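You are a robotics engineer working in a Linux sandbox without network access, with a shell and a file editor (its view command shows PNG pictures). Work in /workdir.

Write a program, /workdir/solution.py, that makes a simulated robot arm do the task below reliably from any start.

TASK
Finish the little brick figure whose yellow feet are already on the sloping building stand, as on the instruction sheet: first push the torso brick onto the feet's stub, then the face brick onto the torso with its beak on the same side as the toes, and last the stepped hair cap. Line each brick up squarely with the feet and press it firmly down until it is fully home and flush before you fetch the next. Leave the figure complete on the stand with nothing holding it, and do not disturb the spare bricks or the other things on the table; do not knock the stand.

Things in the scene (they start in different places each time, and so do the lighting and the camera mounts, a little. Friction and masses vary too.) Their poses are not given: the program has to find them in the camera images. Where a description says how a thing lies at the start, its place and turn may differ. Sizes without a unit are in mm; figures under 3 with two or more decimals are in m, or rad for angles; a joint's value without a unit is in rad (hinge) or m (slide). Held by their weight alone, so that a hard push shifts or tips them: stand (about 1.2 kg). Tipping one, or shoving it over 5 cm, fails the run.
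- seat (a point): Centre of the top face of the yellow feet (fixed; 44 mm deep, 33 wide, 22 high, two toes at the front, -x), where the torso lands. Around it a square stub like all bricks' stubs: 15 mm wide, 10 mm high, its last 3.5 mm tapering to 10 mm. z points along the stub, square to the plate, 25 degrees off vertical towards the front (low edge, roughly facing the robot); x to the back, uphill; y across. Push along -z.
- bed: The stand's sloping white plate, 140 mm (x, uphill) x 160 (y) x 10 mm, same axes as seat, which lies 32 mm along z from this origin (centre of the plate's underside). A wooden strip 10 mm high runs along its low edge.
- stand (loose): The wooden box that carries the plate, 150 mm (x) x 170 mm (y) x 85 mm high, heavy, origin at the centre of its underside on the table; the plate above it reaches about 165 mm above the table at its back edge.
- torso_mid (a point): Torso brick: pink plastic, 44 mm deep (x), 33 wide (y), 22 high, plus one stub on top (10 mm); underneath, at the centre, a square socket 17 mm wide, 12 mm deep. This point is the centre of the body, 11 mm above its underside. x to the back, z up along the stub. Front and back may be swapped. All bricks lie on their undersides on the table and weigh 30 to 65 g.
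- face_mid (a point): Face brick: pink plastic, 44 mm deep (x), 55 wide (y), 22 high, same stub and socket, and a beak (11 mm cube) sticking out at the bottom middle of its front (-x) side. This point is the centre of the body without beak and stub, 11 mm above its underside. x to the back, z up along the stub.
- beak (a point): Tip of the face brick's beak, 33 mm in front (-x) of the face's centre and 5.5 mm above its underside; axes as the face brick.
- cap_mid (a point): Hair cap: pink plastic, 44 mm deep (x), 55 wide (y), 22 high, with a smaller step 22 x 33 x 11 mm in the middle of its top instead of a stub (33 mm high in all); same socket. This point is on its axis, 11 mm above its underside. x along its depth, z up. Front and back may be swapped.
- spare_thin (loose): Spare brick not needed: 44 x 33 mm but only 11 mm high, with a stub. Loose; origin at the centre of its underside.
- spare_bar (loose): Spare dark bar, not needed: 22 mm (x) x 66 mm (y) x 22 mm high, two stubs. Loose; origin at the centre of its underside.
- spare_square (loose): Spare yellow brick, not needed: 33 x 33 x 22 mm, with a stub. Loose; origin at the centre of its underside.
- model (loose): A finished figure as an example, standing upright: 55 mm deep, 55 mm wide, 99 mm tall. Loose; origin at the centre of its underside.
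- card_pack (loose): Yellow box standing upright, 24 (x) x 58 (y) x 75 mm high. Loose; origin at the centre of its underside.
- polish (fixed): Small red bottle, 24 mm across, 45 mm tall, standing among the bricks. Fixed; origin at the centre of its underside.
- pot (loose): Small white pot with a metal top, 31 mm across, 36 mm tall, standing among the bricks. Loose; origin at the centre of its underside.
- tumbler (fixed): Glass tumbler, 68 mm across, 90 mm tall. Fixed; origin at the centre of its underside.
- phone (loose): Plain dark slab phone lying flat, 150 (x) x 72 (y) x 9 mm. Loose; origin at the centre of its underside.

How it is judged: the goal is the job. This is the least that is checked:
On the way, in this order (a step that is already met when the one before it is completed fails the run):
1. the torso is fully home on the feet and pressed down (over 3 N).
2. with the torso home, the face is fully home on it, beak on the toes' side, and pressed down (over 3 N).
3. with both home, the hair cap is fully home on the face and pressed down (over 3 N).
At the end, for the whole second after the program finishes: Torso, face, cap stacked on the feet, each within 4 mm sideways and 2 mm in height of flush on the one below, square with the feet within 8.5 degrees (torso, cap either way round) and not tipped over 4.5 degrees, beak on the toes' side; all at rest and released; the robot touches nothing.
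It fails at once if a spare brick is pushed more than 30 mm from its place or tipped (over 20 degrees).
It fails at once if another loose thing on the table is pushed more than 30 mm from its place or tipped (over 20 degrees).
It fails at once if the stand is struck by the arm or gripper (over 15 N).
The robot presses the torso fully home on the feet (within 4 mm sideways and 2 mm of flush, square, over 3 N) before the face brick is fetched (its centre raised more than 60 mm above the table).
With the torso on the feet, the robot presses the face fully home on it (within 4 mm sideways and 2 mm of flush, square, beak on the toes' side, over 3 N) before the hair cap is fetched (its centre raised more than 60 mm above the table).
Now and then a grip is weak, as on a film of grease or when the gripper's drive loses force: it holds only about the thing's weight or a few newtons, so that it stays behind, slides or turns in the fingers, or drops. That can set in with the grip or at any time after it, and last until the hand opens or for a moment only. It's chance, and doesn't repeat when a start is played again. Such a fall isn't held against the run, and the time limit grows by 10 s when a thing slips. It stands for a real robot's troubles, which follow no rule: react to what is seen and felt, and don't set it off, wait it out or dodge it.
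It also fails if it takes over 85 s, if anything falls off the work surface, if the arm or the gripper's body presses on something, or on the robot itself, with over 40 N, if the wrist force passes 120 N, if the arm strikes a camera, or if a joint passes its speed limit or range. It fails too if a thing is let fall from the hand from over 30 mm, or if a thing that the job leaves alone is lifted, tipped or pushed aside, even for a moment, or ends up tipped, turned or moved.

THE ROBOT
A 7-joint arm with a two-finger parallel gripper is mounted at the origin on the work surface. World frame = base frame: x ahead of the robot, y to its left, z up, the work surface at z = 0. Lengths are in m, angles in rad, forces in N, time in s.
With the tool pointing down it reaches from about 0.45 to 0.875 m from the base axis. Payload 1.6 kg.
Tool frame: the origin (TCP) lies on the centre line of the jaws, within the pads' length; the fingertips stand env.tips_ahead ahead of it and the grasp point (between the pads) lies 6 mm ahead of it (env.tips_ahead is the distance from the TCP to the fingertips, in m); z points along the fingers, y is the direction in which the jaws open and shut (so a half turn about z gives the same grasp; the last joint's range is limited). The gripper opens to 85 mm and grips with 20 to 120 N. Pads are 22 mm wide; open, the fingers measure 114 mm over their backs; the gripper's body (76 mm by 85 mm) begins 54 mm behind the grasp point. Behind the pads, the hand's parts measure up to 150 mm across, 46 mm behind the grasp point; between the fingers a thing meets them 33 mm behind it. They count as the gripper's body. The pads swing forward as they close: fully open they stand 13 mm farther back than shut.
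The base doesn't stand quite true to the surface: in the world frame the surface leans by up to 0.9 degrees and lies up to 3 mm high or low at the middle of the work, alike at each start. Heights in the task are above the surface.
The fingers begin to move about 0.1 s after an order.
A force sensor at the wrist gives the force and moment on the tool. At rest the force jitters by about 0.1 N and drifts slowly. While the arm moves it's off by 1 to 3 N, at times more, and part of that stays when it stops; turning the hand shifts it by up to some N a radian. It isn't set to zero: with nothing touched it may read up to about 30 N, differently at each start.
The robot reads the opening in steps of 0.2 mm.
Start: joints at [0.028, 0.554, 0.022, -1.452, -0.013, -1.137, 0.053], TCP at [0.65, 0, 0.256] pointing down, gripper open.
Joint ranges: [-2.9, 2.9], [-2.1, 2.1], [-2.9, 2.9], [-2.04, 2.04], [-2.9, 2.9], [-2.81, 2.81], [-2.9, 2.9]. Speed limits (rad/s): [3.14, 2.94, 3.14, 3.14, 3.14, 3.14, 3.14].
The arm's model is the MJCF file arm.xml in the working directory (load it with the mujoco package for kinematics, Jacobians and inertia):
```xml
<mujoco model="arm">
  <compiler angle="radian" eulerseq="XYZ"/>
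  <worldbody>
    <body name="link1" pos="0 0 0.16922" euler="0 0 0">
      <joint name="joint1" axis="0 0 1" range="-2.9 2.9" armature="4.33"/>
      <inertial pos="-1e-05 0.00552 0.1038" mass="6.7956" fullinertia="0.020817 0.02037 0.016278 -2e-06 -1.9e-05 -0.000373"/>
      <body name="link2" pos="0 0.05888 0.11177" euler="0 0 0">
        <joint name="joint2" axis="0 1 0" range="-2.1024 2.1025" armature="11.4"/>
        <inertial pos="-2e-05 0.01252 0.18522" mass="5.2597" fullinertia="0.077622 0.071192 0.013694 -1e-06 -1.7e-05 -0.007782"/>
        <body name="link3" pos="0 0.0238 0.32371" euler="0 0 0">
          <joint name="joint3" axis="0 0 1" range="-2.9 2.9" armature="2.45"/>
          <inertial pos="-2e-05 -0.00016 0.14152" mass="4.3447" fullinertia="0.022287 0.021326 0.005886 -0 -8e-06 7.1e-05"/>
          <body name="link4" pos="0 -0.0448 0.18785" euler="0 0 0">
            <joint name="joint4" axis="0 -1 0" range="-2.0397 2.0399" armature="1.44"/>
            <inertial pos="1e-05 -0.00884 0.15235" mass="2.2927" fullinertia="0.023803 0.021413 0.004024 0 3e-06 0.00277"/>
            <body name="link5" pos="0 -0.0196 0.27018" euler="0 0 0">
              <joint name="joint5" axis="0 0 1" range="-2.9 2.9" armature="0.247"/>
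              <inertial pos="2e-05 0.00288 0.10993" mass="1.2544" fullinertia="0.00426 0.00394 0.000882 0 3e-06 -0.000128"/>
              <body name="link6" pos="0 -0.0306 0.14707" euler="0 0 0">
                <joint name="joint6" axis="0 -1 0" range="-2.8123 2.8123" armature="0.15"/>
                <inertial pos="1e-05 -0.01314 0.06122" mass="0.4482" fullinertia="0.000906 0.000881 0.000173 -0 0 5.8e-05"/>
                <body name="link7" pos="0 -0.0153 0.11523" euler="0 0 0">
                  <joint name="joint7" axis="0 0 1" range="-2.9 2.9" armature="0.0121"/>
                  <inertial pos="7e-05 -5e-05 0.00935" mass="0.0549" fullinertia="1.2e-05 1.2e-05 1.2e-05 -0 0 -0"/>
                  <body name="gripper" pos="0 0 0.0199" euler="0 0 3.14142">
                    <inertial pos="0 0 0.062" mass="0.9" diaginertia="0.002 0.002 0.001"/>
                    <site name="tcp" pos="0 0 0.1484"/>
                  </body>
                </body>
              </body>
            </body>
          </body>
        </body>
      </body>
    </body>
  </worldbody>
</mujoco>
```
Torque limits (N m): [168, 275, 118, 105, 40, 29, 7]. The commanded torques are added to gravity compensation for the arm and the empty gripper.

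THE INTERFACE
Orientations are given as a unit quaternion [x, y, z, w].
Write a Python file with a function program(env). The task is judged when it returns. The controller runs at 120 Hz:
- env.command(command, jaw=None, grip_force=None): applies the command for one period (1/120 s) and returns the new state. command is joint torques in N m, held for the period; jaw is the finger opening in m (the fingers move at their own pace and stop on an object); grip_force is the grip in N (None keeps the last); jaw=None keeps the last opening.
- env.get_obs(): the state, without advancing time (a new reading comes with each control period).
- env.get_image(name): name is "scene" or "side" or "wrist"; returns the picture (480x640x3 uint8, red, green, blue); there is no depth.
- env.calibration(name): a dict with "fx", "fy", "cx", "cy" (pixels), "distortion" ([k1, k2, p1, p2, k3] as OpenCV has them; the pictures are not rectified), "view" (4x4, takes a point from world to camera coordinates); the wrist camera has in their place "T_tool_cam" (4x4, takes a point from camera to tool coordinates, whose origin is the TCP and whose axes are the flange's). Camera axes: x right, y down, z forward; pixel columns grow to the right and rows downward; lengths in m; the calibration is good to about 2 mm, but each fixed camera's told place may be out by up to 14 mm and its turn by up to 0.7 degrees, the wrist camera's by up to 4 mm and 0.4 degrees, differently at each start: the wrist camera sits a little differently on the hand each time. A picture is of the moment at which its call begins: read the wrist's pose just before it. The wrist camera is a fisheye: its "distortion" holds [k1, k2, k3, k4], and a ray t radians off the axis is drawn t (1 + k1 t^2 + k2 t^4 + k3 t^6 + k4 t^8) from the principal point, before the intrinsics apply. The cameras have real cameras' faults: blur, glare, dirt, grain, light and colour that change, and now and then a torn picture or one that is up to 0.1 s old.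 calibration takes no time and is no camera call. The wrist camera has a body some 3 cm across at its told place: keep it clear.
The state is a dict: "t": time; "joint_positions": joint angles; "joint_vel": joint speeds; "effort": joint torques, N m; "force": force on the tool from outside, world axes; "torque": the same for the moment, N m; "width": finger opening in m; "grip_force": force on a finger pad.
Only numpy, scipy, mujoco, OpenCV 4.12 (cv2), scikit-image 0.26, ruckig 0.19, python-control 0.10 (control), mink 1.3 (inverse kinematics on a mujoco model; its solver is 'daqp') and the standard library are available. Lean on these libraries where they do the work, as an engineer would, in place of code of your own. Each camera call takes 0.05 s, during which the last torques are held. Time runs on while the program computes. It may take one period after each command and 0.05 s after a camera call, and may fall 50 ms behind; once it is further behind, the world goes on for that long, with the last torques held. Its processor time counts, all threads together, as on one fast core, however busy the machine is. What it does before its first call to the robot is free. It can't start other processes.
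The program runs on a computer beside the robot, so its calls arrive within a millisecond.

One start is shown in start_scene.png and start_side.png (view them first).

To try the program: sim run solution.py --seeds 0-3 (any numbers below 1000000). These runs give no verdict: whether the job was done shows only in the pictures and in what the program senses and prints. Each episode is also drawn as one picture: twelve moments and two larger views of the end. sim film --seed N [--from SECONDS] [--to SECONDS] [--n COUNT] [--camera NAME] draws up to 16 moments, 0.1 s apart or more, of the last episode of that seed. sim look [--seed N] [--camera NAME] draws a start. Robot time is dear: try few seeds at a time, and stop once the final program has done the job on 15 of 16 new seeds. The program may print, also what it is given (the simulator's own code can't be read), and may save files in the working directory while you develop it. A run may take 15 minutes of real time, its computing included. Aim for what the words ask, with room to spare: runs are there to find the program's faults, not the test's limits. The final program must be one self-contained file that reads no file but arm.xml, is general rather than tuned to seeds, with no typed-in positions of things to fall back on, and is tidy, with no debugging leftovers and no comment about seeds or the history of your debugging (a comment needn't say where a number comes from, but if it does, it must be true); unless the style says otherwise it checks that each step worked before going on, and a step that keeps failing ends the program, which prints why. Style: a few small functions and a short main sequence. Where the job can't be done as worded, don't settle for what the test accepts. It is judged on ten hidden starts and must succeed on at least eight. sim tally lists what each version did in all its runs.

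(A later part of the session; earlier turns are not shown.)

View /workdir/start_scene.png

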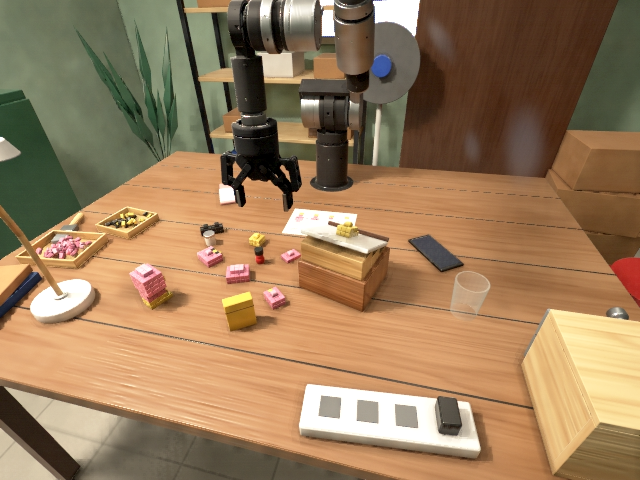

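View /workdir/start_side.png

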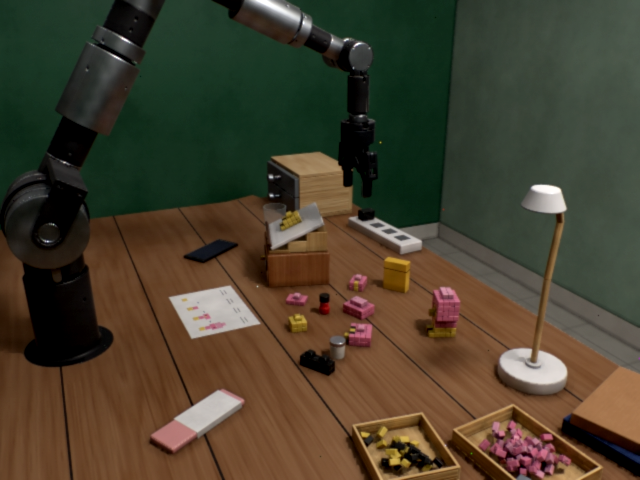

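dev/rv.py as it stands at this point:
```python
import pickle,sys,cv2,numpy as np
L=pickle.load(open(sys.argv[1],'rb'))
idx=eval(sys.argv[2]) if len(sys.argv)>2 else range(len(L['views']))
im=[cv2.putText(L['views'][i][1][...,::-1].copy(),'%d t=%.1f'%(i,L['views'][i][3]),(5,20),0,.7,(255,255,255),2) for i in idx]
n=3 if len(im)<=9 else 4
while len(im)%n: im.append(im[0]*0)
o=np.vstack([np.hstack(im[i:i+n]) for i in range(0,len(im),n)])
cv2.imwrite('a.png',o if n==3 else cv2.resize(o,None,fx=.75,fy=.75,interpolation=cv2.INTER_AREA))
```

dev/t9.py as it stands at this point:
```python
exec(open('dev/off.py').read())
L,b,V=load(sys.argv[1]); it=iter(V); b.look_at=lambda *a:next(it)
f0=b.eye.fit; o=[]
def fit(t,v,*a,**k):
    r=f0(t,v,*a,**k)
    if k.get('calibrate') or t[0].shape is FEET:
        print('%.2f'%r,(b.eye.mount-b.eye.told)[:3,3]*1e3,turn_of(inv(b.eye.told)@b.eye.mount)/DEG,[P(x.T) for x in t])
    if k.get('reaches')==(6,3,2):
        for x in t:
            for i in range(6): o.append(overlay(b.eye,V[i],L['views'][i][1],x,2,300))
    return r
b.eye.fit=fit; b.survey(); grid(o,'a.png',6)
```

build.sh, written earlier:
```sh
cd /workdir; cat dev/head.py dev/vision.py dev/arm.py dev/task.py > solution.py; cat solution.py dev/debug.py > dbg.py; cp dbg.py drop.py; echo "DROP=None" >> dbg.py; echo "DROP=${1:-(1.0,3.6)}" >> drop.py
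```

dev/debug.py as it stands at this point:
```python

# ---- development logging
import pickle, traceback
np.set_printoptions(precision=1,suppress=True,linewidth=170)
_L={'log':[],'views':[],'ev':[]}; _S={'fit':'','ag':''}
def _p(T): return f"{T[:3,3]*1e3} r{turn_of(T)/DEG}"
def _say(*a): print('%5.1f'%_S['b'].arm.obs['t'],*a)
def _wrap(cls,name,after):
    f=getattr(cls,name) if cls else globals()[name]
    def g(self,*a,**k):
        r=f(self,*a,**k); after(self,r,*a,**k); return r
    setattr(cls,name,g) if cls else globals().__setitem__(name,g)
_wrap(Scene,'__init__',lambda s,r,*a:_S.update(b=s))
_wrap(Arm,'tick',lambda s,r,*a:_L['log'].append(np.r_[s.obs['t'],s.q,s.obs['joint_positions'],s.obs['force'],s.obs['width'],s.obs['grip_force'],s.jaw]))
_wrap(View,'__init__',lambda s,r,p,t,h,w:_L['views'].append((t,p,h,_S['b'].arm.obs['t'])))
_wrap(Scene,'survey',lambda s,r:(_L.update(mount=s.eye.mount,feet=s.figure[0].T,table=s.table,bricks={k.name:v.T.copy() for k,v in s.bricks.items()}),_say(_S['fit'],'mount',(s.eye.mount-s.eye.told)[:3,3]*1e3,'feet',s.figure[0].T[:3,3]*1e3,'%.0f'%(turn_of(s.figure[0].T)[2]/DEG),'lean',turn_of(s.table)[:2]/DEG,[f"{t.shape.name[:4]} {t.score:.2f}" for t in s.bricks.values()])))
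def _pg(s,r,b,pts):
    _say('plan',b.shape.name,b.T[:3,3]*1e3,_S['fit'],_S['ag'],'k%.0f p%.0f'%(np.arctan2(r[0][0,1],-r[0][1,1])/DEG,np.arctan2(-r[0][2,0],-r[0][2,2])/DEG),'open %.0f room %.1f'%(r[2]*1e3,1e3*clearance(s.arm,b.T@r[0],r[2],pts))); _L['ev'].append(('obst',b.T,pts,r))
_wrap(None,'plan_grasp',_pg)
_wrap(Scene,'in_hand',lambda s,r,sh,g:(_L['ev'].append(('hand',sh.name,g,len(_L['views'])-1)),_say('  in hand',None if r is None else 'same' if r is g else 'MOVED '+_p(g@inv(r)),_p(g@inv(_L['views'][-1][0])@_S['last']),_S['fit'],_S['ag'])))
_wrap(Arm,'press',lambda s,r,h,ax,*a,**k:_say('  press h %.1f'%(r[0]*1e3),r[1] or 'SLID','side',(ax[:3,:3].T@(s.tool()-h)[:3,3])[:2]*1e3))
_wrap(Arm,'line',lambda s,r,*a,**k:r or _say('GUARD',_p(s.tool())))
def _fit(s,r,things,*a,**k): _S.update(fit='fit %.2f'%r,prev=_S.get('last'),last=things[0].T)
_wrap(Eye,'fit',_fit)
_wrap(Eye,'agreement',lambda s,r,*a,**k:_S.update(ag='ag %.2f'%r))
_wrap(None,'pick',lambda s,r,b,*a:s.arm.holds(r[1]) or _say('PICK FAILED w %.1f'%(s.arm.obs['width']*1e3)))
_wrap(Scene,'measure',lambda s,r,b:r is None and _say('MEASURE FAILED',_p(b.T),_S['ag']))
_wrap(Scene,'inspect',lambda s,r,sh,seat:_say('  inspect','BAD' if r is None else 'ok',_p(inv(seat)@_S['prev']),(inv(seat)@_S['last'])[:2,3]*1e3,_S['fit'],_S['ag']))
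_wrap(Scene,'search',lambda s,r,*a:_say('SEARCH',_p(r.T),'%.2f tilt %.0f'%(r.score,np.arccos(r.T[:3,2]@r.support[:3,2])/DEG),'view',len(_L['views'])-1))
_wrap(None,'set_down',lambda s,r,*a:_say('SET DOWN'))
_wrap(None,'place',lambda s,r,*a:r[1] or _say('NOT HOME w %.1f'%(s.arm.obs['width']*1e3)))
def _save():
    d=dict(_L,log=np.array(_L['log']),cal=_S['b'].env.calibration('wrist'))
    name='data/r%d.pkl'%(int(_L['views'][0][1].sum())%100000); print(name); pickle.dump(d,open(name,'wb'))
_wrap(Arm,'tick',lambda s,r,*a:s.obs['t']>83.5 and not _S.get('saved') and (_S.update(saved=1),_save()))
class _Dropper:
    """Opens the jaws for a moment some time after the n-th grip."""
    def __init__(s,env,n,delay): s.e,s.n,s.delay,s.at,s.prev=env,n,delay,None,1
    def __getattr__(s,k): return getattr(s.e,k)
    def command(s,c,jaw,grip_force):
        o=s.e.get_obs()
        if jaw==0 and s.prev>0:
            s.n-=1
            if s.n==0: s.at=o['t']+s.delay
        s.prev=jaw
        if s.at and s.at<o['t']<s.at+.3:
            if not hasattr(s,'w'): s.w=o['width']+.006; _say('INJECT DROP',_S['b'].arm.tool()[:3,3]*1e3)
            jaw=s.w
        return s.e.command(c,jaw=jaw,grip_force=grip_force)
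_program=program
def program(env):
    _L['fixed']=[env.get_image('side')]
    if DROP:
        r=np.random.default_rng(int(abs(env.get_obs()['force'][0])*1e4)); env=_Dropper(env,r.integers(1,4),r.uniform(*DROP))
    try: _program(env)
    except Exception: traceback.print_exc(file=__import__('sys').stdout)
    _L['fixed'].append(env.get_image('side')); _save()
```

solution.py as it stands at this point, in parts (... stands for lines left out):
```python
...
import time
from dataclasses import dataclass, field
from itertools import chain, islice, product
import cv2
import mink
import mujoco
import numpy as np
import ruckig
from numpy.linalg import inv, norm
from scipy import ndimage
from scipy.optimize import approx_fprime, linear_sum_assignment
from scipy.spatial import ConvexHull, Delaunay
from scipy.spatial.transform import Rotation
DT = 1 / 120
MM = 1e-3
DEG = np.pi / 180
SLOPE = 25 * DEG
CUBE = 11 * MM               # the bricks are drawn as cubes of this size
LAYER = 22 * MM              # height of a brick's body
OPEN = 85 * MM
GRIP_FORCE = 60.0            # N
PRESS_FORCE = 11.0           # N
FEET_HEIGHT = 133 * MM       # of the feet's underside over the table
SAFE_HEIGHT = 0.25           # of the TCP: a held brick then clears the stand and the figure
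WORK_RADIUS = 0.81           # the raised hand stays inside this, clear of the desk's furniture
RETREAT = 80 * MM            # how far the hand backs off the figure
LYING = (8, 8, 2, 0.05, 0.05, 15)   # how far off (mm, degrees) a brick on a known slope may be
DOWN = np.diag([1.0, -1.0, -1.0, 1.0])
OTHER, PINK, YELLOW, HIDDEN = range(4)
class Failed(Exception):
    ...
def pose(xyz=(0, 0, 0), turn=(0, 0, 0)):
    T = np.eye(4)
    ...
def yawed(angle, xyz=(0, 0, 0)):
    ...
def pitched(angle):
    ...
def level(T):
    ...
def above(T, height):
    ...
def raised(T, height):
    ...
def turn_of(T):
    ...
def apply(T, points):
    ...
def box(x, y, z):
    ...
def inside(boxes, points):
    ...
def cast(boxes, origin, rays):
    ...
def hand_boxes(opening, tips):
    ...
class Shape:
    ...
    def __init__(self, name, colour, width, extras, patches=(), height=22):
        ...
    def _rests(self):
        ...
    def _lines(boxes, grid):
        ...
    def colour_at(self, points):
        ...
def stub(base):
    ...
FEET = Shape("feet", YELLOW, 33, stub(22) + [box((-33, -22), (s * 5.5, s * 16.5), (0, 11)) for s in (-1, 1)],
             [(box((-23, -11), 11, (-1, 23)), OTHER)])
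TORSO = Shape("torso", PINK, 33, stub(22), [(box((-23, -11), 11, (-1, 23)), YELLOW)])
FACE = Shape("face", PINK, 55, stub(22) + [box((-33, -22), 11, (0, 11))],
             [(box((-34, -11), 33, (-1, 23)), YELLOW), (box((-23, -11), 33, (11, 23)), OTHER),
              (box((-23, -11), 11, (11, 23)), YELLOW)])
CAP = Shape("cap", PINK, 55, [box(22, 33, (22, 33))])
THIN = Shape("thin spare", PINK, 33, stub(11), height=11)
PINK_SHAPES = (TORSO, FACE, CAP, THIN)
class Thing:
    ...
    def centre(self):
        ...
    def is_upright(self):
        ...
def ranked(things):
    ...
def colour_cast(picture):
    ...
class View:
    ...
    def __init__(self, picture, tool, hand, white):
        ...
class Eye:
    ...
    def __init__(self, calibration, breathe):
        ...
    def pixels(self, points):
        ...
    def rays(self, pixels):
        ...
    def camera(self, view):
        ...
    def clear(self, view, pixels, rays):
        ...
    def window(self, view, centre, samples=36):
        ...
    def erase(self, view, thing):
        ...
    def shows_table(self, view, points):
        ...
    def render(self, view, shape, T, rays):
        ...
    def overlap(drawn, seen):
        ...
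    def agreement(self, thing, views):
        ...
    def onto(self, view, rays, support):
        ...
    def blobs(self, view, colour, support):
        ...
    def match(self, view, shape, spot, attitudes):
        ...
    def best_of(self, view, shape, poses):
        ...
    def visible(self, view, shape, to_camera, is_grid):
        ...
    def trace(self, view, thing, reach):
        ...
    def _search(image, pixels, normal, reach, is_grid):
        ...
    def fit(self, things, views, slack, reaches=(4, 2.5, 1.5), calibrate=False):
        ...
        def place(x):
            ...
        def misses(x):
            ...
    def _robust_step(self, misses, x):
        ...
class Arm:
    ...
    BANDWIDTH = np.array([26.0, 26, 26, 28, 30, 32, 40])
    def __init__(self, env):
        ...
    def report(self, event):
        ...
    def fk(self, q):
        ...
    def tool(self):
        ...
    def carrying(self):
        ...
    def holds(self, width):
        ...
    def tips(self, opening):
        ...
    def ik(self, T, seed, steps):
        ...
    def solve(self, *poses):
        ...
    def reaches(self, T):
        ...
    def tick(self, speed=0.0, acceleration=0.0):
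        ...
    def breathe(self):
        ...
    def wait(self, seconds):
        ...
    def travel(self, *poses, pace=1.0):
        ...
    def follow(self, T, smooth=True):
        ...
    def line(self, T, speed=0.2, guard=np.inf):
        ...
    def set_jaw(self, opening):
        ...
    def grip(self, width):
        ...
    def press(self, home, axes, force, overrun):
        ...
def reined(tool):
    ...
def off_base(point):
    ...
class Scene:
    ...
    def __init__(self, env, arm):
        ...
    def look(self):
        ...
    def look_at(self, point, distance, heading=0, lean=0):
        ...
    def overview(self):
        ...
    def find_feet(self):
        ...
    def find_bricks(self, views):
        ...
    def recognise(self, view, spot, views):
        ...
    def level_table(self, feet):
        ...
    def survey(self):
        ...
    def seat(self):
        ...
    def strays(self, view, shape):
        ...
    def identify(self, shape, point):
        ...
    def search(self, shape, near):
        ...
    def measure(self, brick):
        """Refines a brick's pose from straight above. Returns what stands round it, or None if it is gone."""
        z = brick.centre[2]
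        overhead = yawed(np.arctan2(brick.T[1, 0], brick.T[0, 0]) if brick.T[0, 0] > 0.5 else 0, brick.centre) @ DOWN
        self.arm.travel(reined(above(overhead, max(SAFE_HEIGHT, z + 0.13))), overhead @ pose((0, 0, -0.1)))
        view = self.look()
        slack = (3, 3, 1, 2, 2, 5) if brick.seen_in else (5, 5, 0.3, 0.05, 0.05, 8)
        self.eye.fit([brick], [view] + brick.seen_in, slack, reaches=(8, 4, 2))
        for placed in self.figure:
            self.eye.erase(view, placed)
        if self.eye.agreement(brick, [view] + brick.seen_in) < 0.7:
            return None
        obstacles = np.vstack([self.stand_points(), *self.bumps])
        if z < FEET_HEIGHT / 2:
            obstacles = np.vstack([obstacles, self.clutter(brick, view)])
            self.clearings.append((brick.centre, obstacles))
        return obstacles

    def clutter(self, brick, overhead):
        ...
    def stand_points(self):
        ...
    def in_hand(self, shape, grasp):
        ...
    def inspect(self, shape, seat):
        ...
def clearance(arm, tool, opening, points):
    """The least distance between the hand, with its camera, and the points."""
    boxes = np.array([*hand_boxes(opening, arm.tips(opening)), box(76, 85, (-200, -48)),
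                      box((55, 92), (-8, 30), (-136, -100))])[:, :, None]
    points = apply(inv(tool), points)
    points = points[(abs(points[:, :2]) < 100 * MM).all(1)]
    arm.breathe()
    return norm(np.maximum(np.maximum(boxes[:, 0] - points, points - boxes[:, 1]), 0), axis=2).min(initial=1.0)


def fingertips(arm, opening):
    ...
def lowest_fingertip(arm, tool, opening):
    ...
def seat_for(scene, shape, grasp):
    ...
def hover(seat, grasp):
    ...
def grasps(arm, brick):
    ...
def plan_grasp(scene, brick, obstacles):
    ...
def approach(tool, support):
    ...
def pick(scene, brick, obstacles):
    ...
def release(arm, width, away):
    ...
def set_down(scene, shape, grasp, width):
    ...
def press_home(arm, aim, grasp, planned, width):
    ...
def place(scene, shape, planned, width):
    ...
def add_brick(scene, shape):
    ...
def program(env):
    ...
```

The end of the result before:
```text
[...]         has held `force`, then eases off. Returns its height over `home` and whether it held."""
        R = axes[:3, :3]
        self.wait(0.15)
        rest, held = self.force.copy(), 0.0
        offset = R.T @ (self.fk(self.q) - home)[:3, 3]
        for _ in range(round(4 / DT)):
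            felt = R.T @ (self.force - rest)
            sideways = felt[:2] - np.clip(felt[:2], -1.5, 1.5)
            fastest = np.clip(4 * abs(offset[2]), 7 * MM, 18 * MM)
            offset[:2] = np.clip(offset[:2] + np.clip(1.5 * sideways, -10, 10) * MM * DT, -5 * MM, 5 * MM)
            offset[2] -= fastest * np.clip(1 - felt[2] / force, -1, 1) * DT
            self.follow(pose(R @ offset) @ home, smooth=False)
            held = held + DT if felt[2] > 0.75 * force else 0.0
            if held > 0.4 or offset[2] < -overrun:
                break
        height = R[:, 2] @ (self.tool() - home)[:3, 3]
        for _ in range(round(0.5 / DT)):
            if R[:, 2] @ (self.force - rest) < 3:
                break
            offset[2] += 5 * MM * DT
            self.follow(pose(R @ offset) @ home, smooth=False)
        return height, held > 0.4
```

```bash
cd /workdir; sh dev/build.sh "(2.0,3.0)"; sim run drop.py --seeds 20-23 | grep -v -E "drawn|in hand same|inspect ok"
```

```text
seed 20: ran (72.98 s, 0.05 s of it while the program computed)
  peaks (forces smoothed over 0.04 s; joint_speed as a share of its limit): {'wrist_N': 12.12, 'joint_speed': 0.62}
  printed:
     11.4 fit 0.95 mount [ 0.6 -1.7  2.2] feet [565.3 318.8 134.3] 1 lean [-0.  -0.5] ['cap 0.91', 'thin 0.91', 'face 0.87', 'tors 0.88']
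     13.6 plan torso [ 355.9 -262.7    0.4] fit 0.92 ag 0.88 k0 p-0 open 49 room 57.9
     17.3 INJECT DROP [ 392.9 -230.4  257.6]
     19.5 NOT HOME w 0.0
     19.5 s: the torso brick slipped out of the hand
     19.5 s: looking for the torso brick
     28.5 SEARCH [ 519.7 -190.5    1.8] r[  0.5  -0.4 -78. ] 0.93 tilt 0 view 10
     30.3 plan torso [ 519.8 -190.1    1.9] fit 0.97 ag 0.91 k0 p-0 open 49 room 0.0
     32.7 GUARD [ 519.3 -190.8   34.9] r[-138.8  112.2    0.2]
     32.7 s: the fingers met something on the way down
     33.8 PICK FAILED w 49.0
     35.7 plan torso [ 519.9 -189.9    1.9] fit 0.96 ag 0.91 k90 p-0 open 60 room 1.0
     44.6   press h 2.1 True side [-0.2 -0. ]
     44.6 s: the brick stopped high: gripping afresh
     46.4   press h 0.2 True side [-0.1 -0. ]
     47.8 s: the torso brick is pressed home
     50.3 plan face [ 571.  -210.3    2.2] fit 0.89 ag 0.88 k0 p-0 open 71 room 13.2
     58.4   press h 1.2 True side [ 0.  -0.1]
     59.8 s: the face brick is pressed home
     62.1 plan cap [ 603.2 -303.2    2.7] fit 0.94 ag 0.95 k0 p-0 open 71 room 44.4
     70.2   press h 1.3 True side [0. 0.]
     71.6 s: the cap brick is pressed home
    The figure is complete.
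    data/r36194.pkl
seed 21: ran (62.69 s, 0.1 s of it while the program computed)
  peaks (forces smoothed over 0.04 s; joint_speed as a share of its limit): {'wrist_N': 12.0, 'joint_speed': 0.62}
  printed:
     11.0 fit 0.95 mount [-0.2 -0.8  2. ] feet [666.8 245.3 135.9] -14 lean [-0.1 -0.5] ['thin 0.93', 'face 0.86', 'cap 0.95', 'tors 0.89']
     12.7 plan torso [558.2  66.5   2.4] fit 0.89 ag 0.85 k0 p-0 open 49 room 35.3
     20.0   press h 0.9 True side [0.3 0. ]
     21.4 s: the torso brick is pressed home
     23.5 plan face [ 572.9 -208.3    2.7] fit 0.99 ag 0.88 k0 p-0 open 71 room 8.3
     27.3 INJECT DROP [ 597.  -163.4  259.9]
     29.1 NOT HOME w 0.0
     29.1 s: the face brick slipped out of the hand
     29.1 s: looking for the face brick
     37.5 SEARCH [677.2 102.7   3.5] r[-0.1 -0.4 19.4] 0.88 tilt 0 view 13
     39.1 plan face [677.1 102.2   3.7] fit 0.97 ag 0.88 k-90 p15 open 60 room 14.9
     48.0   press h 1.2 True side [0.3 0.1]
     49.4 s: the face brick is pressed home
     52.1 plan cap [547.2 -44.8   2.4] fit 0.96 ag 0.94 k0 p-0 open 71 room 31.3
     59.9   press h 1.2 True side [ 0.2 -0.1]
     61.3 s: the cap brick is pressed home
    The figure is complete.
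    data/r11765.pkl
seed 22: ran (65.62 s, 0.05 s of it while the program computed)
  peaks (forces smoothed over 0.04 s; joint_speed as a share of its limit): {'wrist_N': 16.28, 'joint_speed': 0.61}
  printed:
     11.4 fit 0.96 mount [ 2.7 -1.1 -0.1] feet [656.6 235.5 135.9] 5 lean [ 0.  -0.5] ['face 0.87', 'thin 0.95', 'tors 0.86', 'cap 0.95']
     13.2 plan torso [703.9 -70.1   3.8] fit 0.95 ag 0.88 k0 p-0 open 49 room 34.8
     17.3 INJECT DROP [692.  122.1 253.4]
     18.4 NOT HOME w 0.0
     18.4 s: the torso brick slipped out of the hand
     18.4 s: looking for the torso brick
     28.1 SEARCH [619.8 164.7 115.5] r[-18.6 -21.5  90.6] 0.85 tilt 0 view 10
     29.9 plan torso [619.4 163.9 115.6] fit 0.90 ag 0.86 k-90 p15 open 60 room 6.9
     37.7   press h 1.0 True side [ 0.3 -0.1]
     39.1 s: the torso brick is pressed home
     40.9 plan face [ 564.3 -201.5    2.1] fit 0.88 ag 0.86 k0 p15 open 71 room 8.2
     49.5   press h 0.8 True side [ 0.2 -0.2]
     50.9 s: the face brick is pressed home
     52.5 plan cap [504.9  59.1   1.7] fit 0.97 ag 0.93 k0 p-0 open 71 room 1000.0
     60.9   press h -3.6 SLID side [0.  0.1]
     60.9 s: the brick slid in the fingers: gripping afresh
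     62.9   press h 0.3 True side [0.6 0.1]
     64.3 s: the cap brick is pressed home
    The figure is complete.
    data/r26234.pkl
seed 23: ran (62.17 s, 0.05 s of it while the program computed)
  peaks (forces smoothed over 0.04 s; joint_speed as a share of its limit): {'wrist_N': 16.61, 'joint_speed': 0.61}
  printed:
     10.7 fit 0.90 mount [ 1.  -1.1  3.1] feet [667.5 163.9 137.2] -13 lean [-0.  -0.3] ['cap 0.94', 'tors 0.90', 'face 0.87', 'thin 0.94']
     12.7 plan torso [ 393.1 -213.8    2.9] fit 0.98 ag 0.87 k0 p15 open 49 room 48.0
     21.5   press h 2.3 True side [0.1 0. ]
     21.5 s: the brick stopped high: gripping afresh
     23.5   press h 0.3 True side [ 0.2 -0. ]
     24.9 s: the torso brick is pressed home
     26.5 plan face [632.5 -18.2   4.1] fit 0.83 ag 0.85 k0 p-0 open 71 room 30.7
     29.7 PICK FAILED w 0.0
     29.7 s: the face brick slipped out of the hand
     29.7 s: looking for the face brick
     30.7 INJECT DROP [671.3  -8.7 352.2]
     39.1 SEARCH [632.4 -18.3   4. ] r[ 0.1 -0.3 -7. ] 0.90 tilt 0 view 13
     40.8 plan face [632.5 -18.2   3.8] fit 0.86 ag 0.88 k0 p-0 open 71 room 31.1
     48.2   press h 0.7 True side [ 0.1 -0.1]
     49.6 s: the face brick is pressed home
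     51.4 plan cap [ 505.9 -139.3    3.1] fit 0.68 ag 0.74 k180 p-0 open 71 room 15.4
     59.4   press h 1.3 True side [0.  0.1]
     60.8 s: the cap brick is pressed home
    The figure is complete.
    data/r93265.pkl
4 run
```

```bash
cd /workdir; python - <<'E'
import pickle,cv2,numpy as np
o=[]
for n in (36194,11765,26234,93265,13333,87528):
    L=pickle.load(open(f'data/r{n}.pkl','rb')); a,b=[cv2.resize(x[170:410,160:500,::-1],None,fx=1.4,fy=1.4,interpolation=cv2.INTER_CUBIC) for x in L['fixed']]; o+=[a,b]
cv2.imwrite('b.png',np.vstack([np.hstack(o[i:i+4]) for i in (0,4,8)]))
E
python dev/rv.py data/r36194.pkl '[4,11,12]'
```

View /workdir/b.png

View /workdir/a.png

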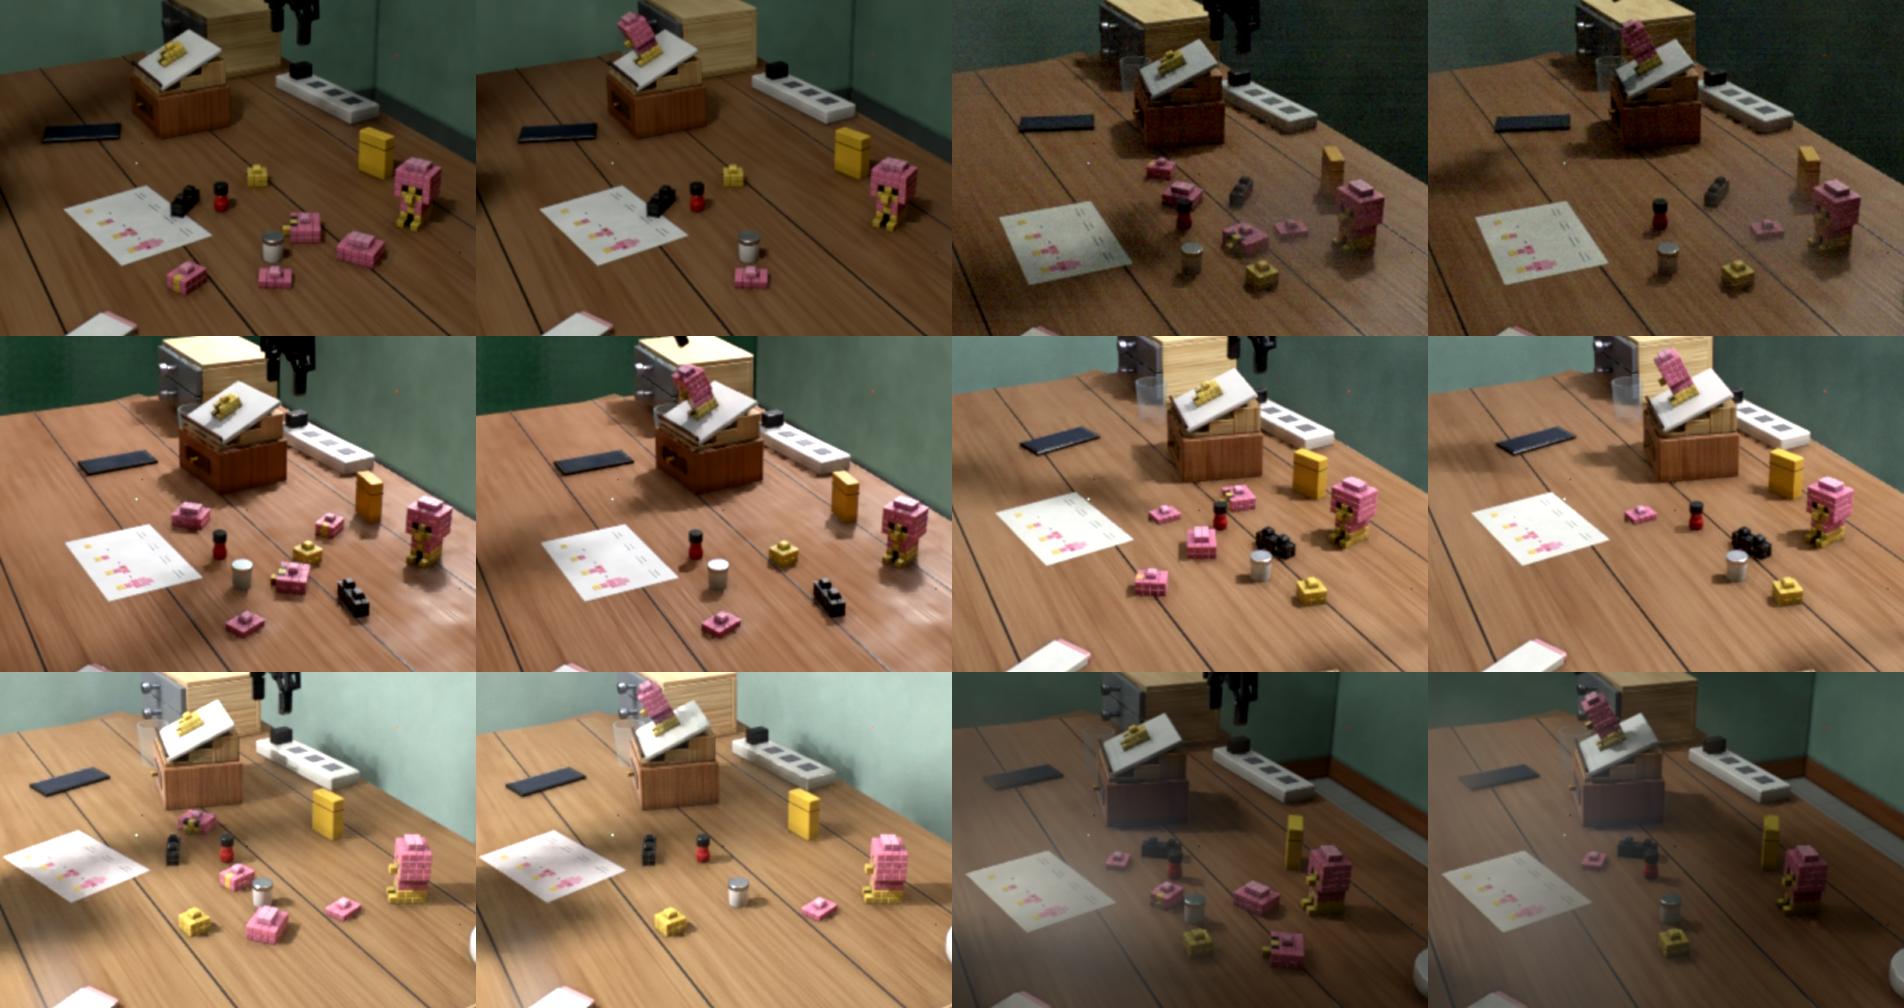

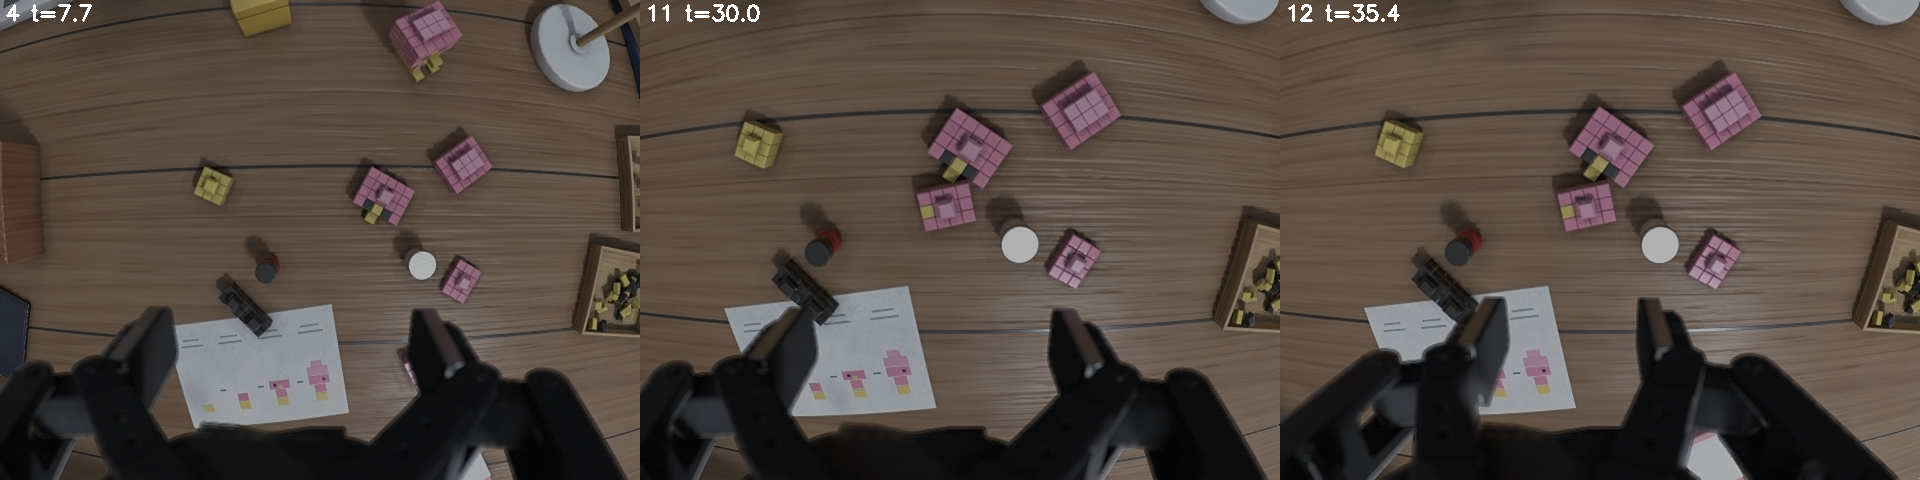

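```bash
cd /workdir; python - <<'E'
exec(open('/workdir/dev/ed.py').read())
sub('task','''    return norm(np.maximum(np.maximum(boxes[:, 0] - points, points - boxes[:, 1]), 0), axis=2).min(initial=1.0)''','''    gaps = norm(np.maximum(np.maximum(boxes[:, 0] - points, points - boxes[:, 1]), 0), axis=2).min(0)
    return gaps.min(initial=1.0) - 2 * MM * np.sqrt((gaps == 0).sum())''')
sub('task','''with its camera, and the points."""''','''with its camera, and the points; the more inside, the more negative."""''')
sub('task','''    """The least distance between the hand, with its camera, and the points; the more inside, the more negative."""''','''    """The least distance from the hand and its camera to the points; more negative as more lie inside them."""''')
sub('task','''        z = brick.centre[2]
''','''        z, self.arm.jaw = brick.centre[2], OPEN
''')
E
sh dev/build.sh; awk 'length>120{print FNR": "length}' solution.py; sim run solution.py --seeds 100-107
```

```text
seed 100: ran (45.59 s, 0.05 s of it while the program computed)
  peaks (forces smoothed over 0.04 s; joint_speed as a share of its limit): {'wrist_N': 11.68, 'joint_speed': 0.61}
  printed:
     22.5 s: the torso brick is pressed home
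     33.4 s: the face brick is pressed home
     44.3 s: the cap brick is pressed home
    The figure is complete.
seed 101: ran (48.78 s, 0.05 s of it while the program computed)
  peaks (forces smoothed over 0.04 s; joint_speed as a share of its limit): {'wrist_N': 13.4, 'joint_speed': 0.74}
  printed:
     19.9 s: the brick slid in the fingers: gripping afresh
     23.2 s: the torso brick is pressed home
     35.4 s: the face brick is pressed home
     47.5 s: the cap brick is pressed home
    The figure is complete.
seed 102: stopped at 85.00 s: out of time (85.0 s)
  peaks (forces smoothed over 0.04 s; joint_speed as a share of its limit): {'wrist_N': 12.74, 'joint_speed': 0.61}
  printed:
     21.4 s: the torso brick did not go home
     25.0 s: the torso brick did not go home
     28.6 s: the torso brick did not go home
     30.1 s: setting the torso brick down
     36.7 s: looking for the torso brick
     55.7 s: the torso brick did not go home
     59.4 s: the torso brick did not go home
     63.0 s: the torso brick did not go home
     64.5 s: setting the torso brick down
     71.1 s: looking for the torso brick
seed 103: ran (47.86 s, 0.05 s of it while the program computed)
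  peaks (forces smoothed over 0.04 s; joint_speed as a share of its limit): {'wrist_N': 12.19, 'joint_speed': 0.61}
  printed:
     22.7 s: the torso brick is pressed home
     34.6 s: the face brick is pressed home
     46.6 s: the cap brick is pressed home
    The figure is complete.
seed 104: ran (46.03 s, 0.05 s of it while the program computed)
  peaks (forces smoothed over 0.04 s; joint_speed as a share of its limit): {'wrist_N': 11.64, 'joint_speed': 0.61}
  printed:
     22.6 s: the torso brick is pressed home
     34.0 s: the face brick is pressed home
     44.7 s: the cap brick is pressed home
    The figure is complete.
seed 105: ran (47.67 s)
  peaks (forces smoothed over 0.04 s; joint_speed as a share of its limit): {'wrist_N': 12.17, 'joint_speed': 0.61}
  printed:
     22.8 s: the torso brick is pressed home
     34.9 s: the face brick is pressed home
     46.4 s: the cap brick is pressed home
    The figure is complete.
seed 106: ran (48.34 s, 0.05 s of it while the program computed)
  peaks (forces smoothed over 0.04 s; joint_speed as a share of its limit): {'wrist_N': 11.73, 'joint_speed': 0.61}
  printed:
     23.7 s: the torso brick is pressed home
     35.0 s: the face brick is pressed home
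     47.0 s: the cap brick is pressed home
    The figure is complete.
seed 107: ran (47.03 s)
  peaks (forces smoothed over 0.04 s; joint_speed as a share of its limit): {'wrist_N': 12.31, 'joint_speed': 0.61}
  printed:
     23.2 s: the torso brick is pressed home
     34.5 s: the face brick is pressed home
     45.7 s: the cap brick is pressed home
    The figure is complete.
seed 100 drawn, picture: /workdir/pics/film_46_100.png
seed 101 drawn, picture: /workdir/pics/film_46_101.png
seed 102 drawn, picture: /workdir/pics/film_46_102.png
seed 103 drawn, picture: /workdir/pics/film_46_103.png
seed 104 drawn, picture: /workdir/pics/film_46_104.png
seed 105 drawn, picture: /workdir/pics/film_46_105.png
seed 106 drawn, picture: /workdir/pics/film_46_106.png
seed 107 drawn, picture: /workdir/pics/film_46_107.png
8 run
```

```bash
cd /workdir; sed 's/^_program=program/def _stop(*a): raise Failed("debug stop")\nset_down=_stop\n_program=program/' dbg.py > dbg2.py; sim run dbg2.py --seeds 102 | tee log.txt; n=$(grep -o 'data/r[0-9]*' log.txt | head -1 | tr -dc 0-9); python dev/t9.py $n; cp a.png b.png; python dev/rv.py data/r$n.pkl '[0,1,2,6,7,8]'
```

View /workdir/b.png

View /workdir/a.png

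```text
seed 102: ran (31.67 s, 0.2 s of it while the program computed)
  peaks (forces smoothed over 0.04 s; joint_speed as a share of its limit): {'wrist_N': 12.37, 'joint_speed': 0.61}
  printed:
     11.2 fit 0.97 mount [-0.3 -0.1 -1.6] feet [480.7 308.1 134.1] -72 lean [-0.1 -0.5] ['thin 0.90', 'face 0.88', 'cap 0.94', 'tors 0.87']
     13.0 plan torso [507.7   9.4   1.1] fit 0.89 ag 0.84 k0 p-0 open 49 room 54.9
     19.6   in hand same [-0.4  0.3 -2.1] r[-0.   1.5  0.1] fit 0.83 ag 0.92
     21.6   press h 7.5 True side [0.2 0.1]
     21.6 s: the torso brick did not go home
     23.2   in hand same [-0.5  0.4 -2. ] r[-0.   1.7  0.1] fit 0.88 ag 0.92
     25.2   press h 7.9 True side [0.6 0.3]
     25.2 s: the torso brick did not go home
     26.8   in hand same [-0.4  0.4 -2. ] r[-0.   1.4  0.1] fit 0.84 ag 0.92
     28.8   press h 7.4 True side [0.1 0.1]
     28.8 s: the torso brick did not go home
     30.3 NOT HOME w 31.8
    Stopped: debug stop.
    data/r44834.pkl
seed 102 drawn, picture: /workdir/pics/film_47_102.png
1 run
0.41 [0. 0. 0.] [ 0. -0.  0.] ['[479.4 308.7 133. ] r[-14.5 -22.1 -65.3]']
0.60 [0.4 0.1 0. ] [-0.1 -0.  -0. ] ['[480.9 306.9 133.1] r[-15.6 -21.6 -70.4]']
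0.95 [ 0.1 -0.3 -0.9] [-0.1 -0.1  0.1] ['[481.  308.6 134.2] r[-16.1 -21.4 -72.8]', '[ 693.6 -267.3    3.1] r[-0.  -0.  18.4]', '[ 492.5 -239.3    1. ] r[ 0.   0.  -3.5]', '[ 609.  -122.1    1.8] r[ 0.  -0.  32.5]', '[507.5   9.    0.9] r[ 0.   0.  23.2]']
0.97 [-0.3 -0.1 -1.6] [-0.  -0.2  0.1] ['[480.7 308.1 134.1] r[-15.7 -22.  -71.9]', '[ 693.7 -267.5    3.2] r[-0.2 -0.5 18.5]', '[ 492.6 -239.4    1.2] r[-0.1 -0.5 -3.4]', '[ 609.2 -122.2    2.1] r[-0.2 -0.4 32.5]', '[507.6   9.1   1.1] r[-0.2 -0.5 23. ]']
```

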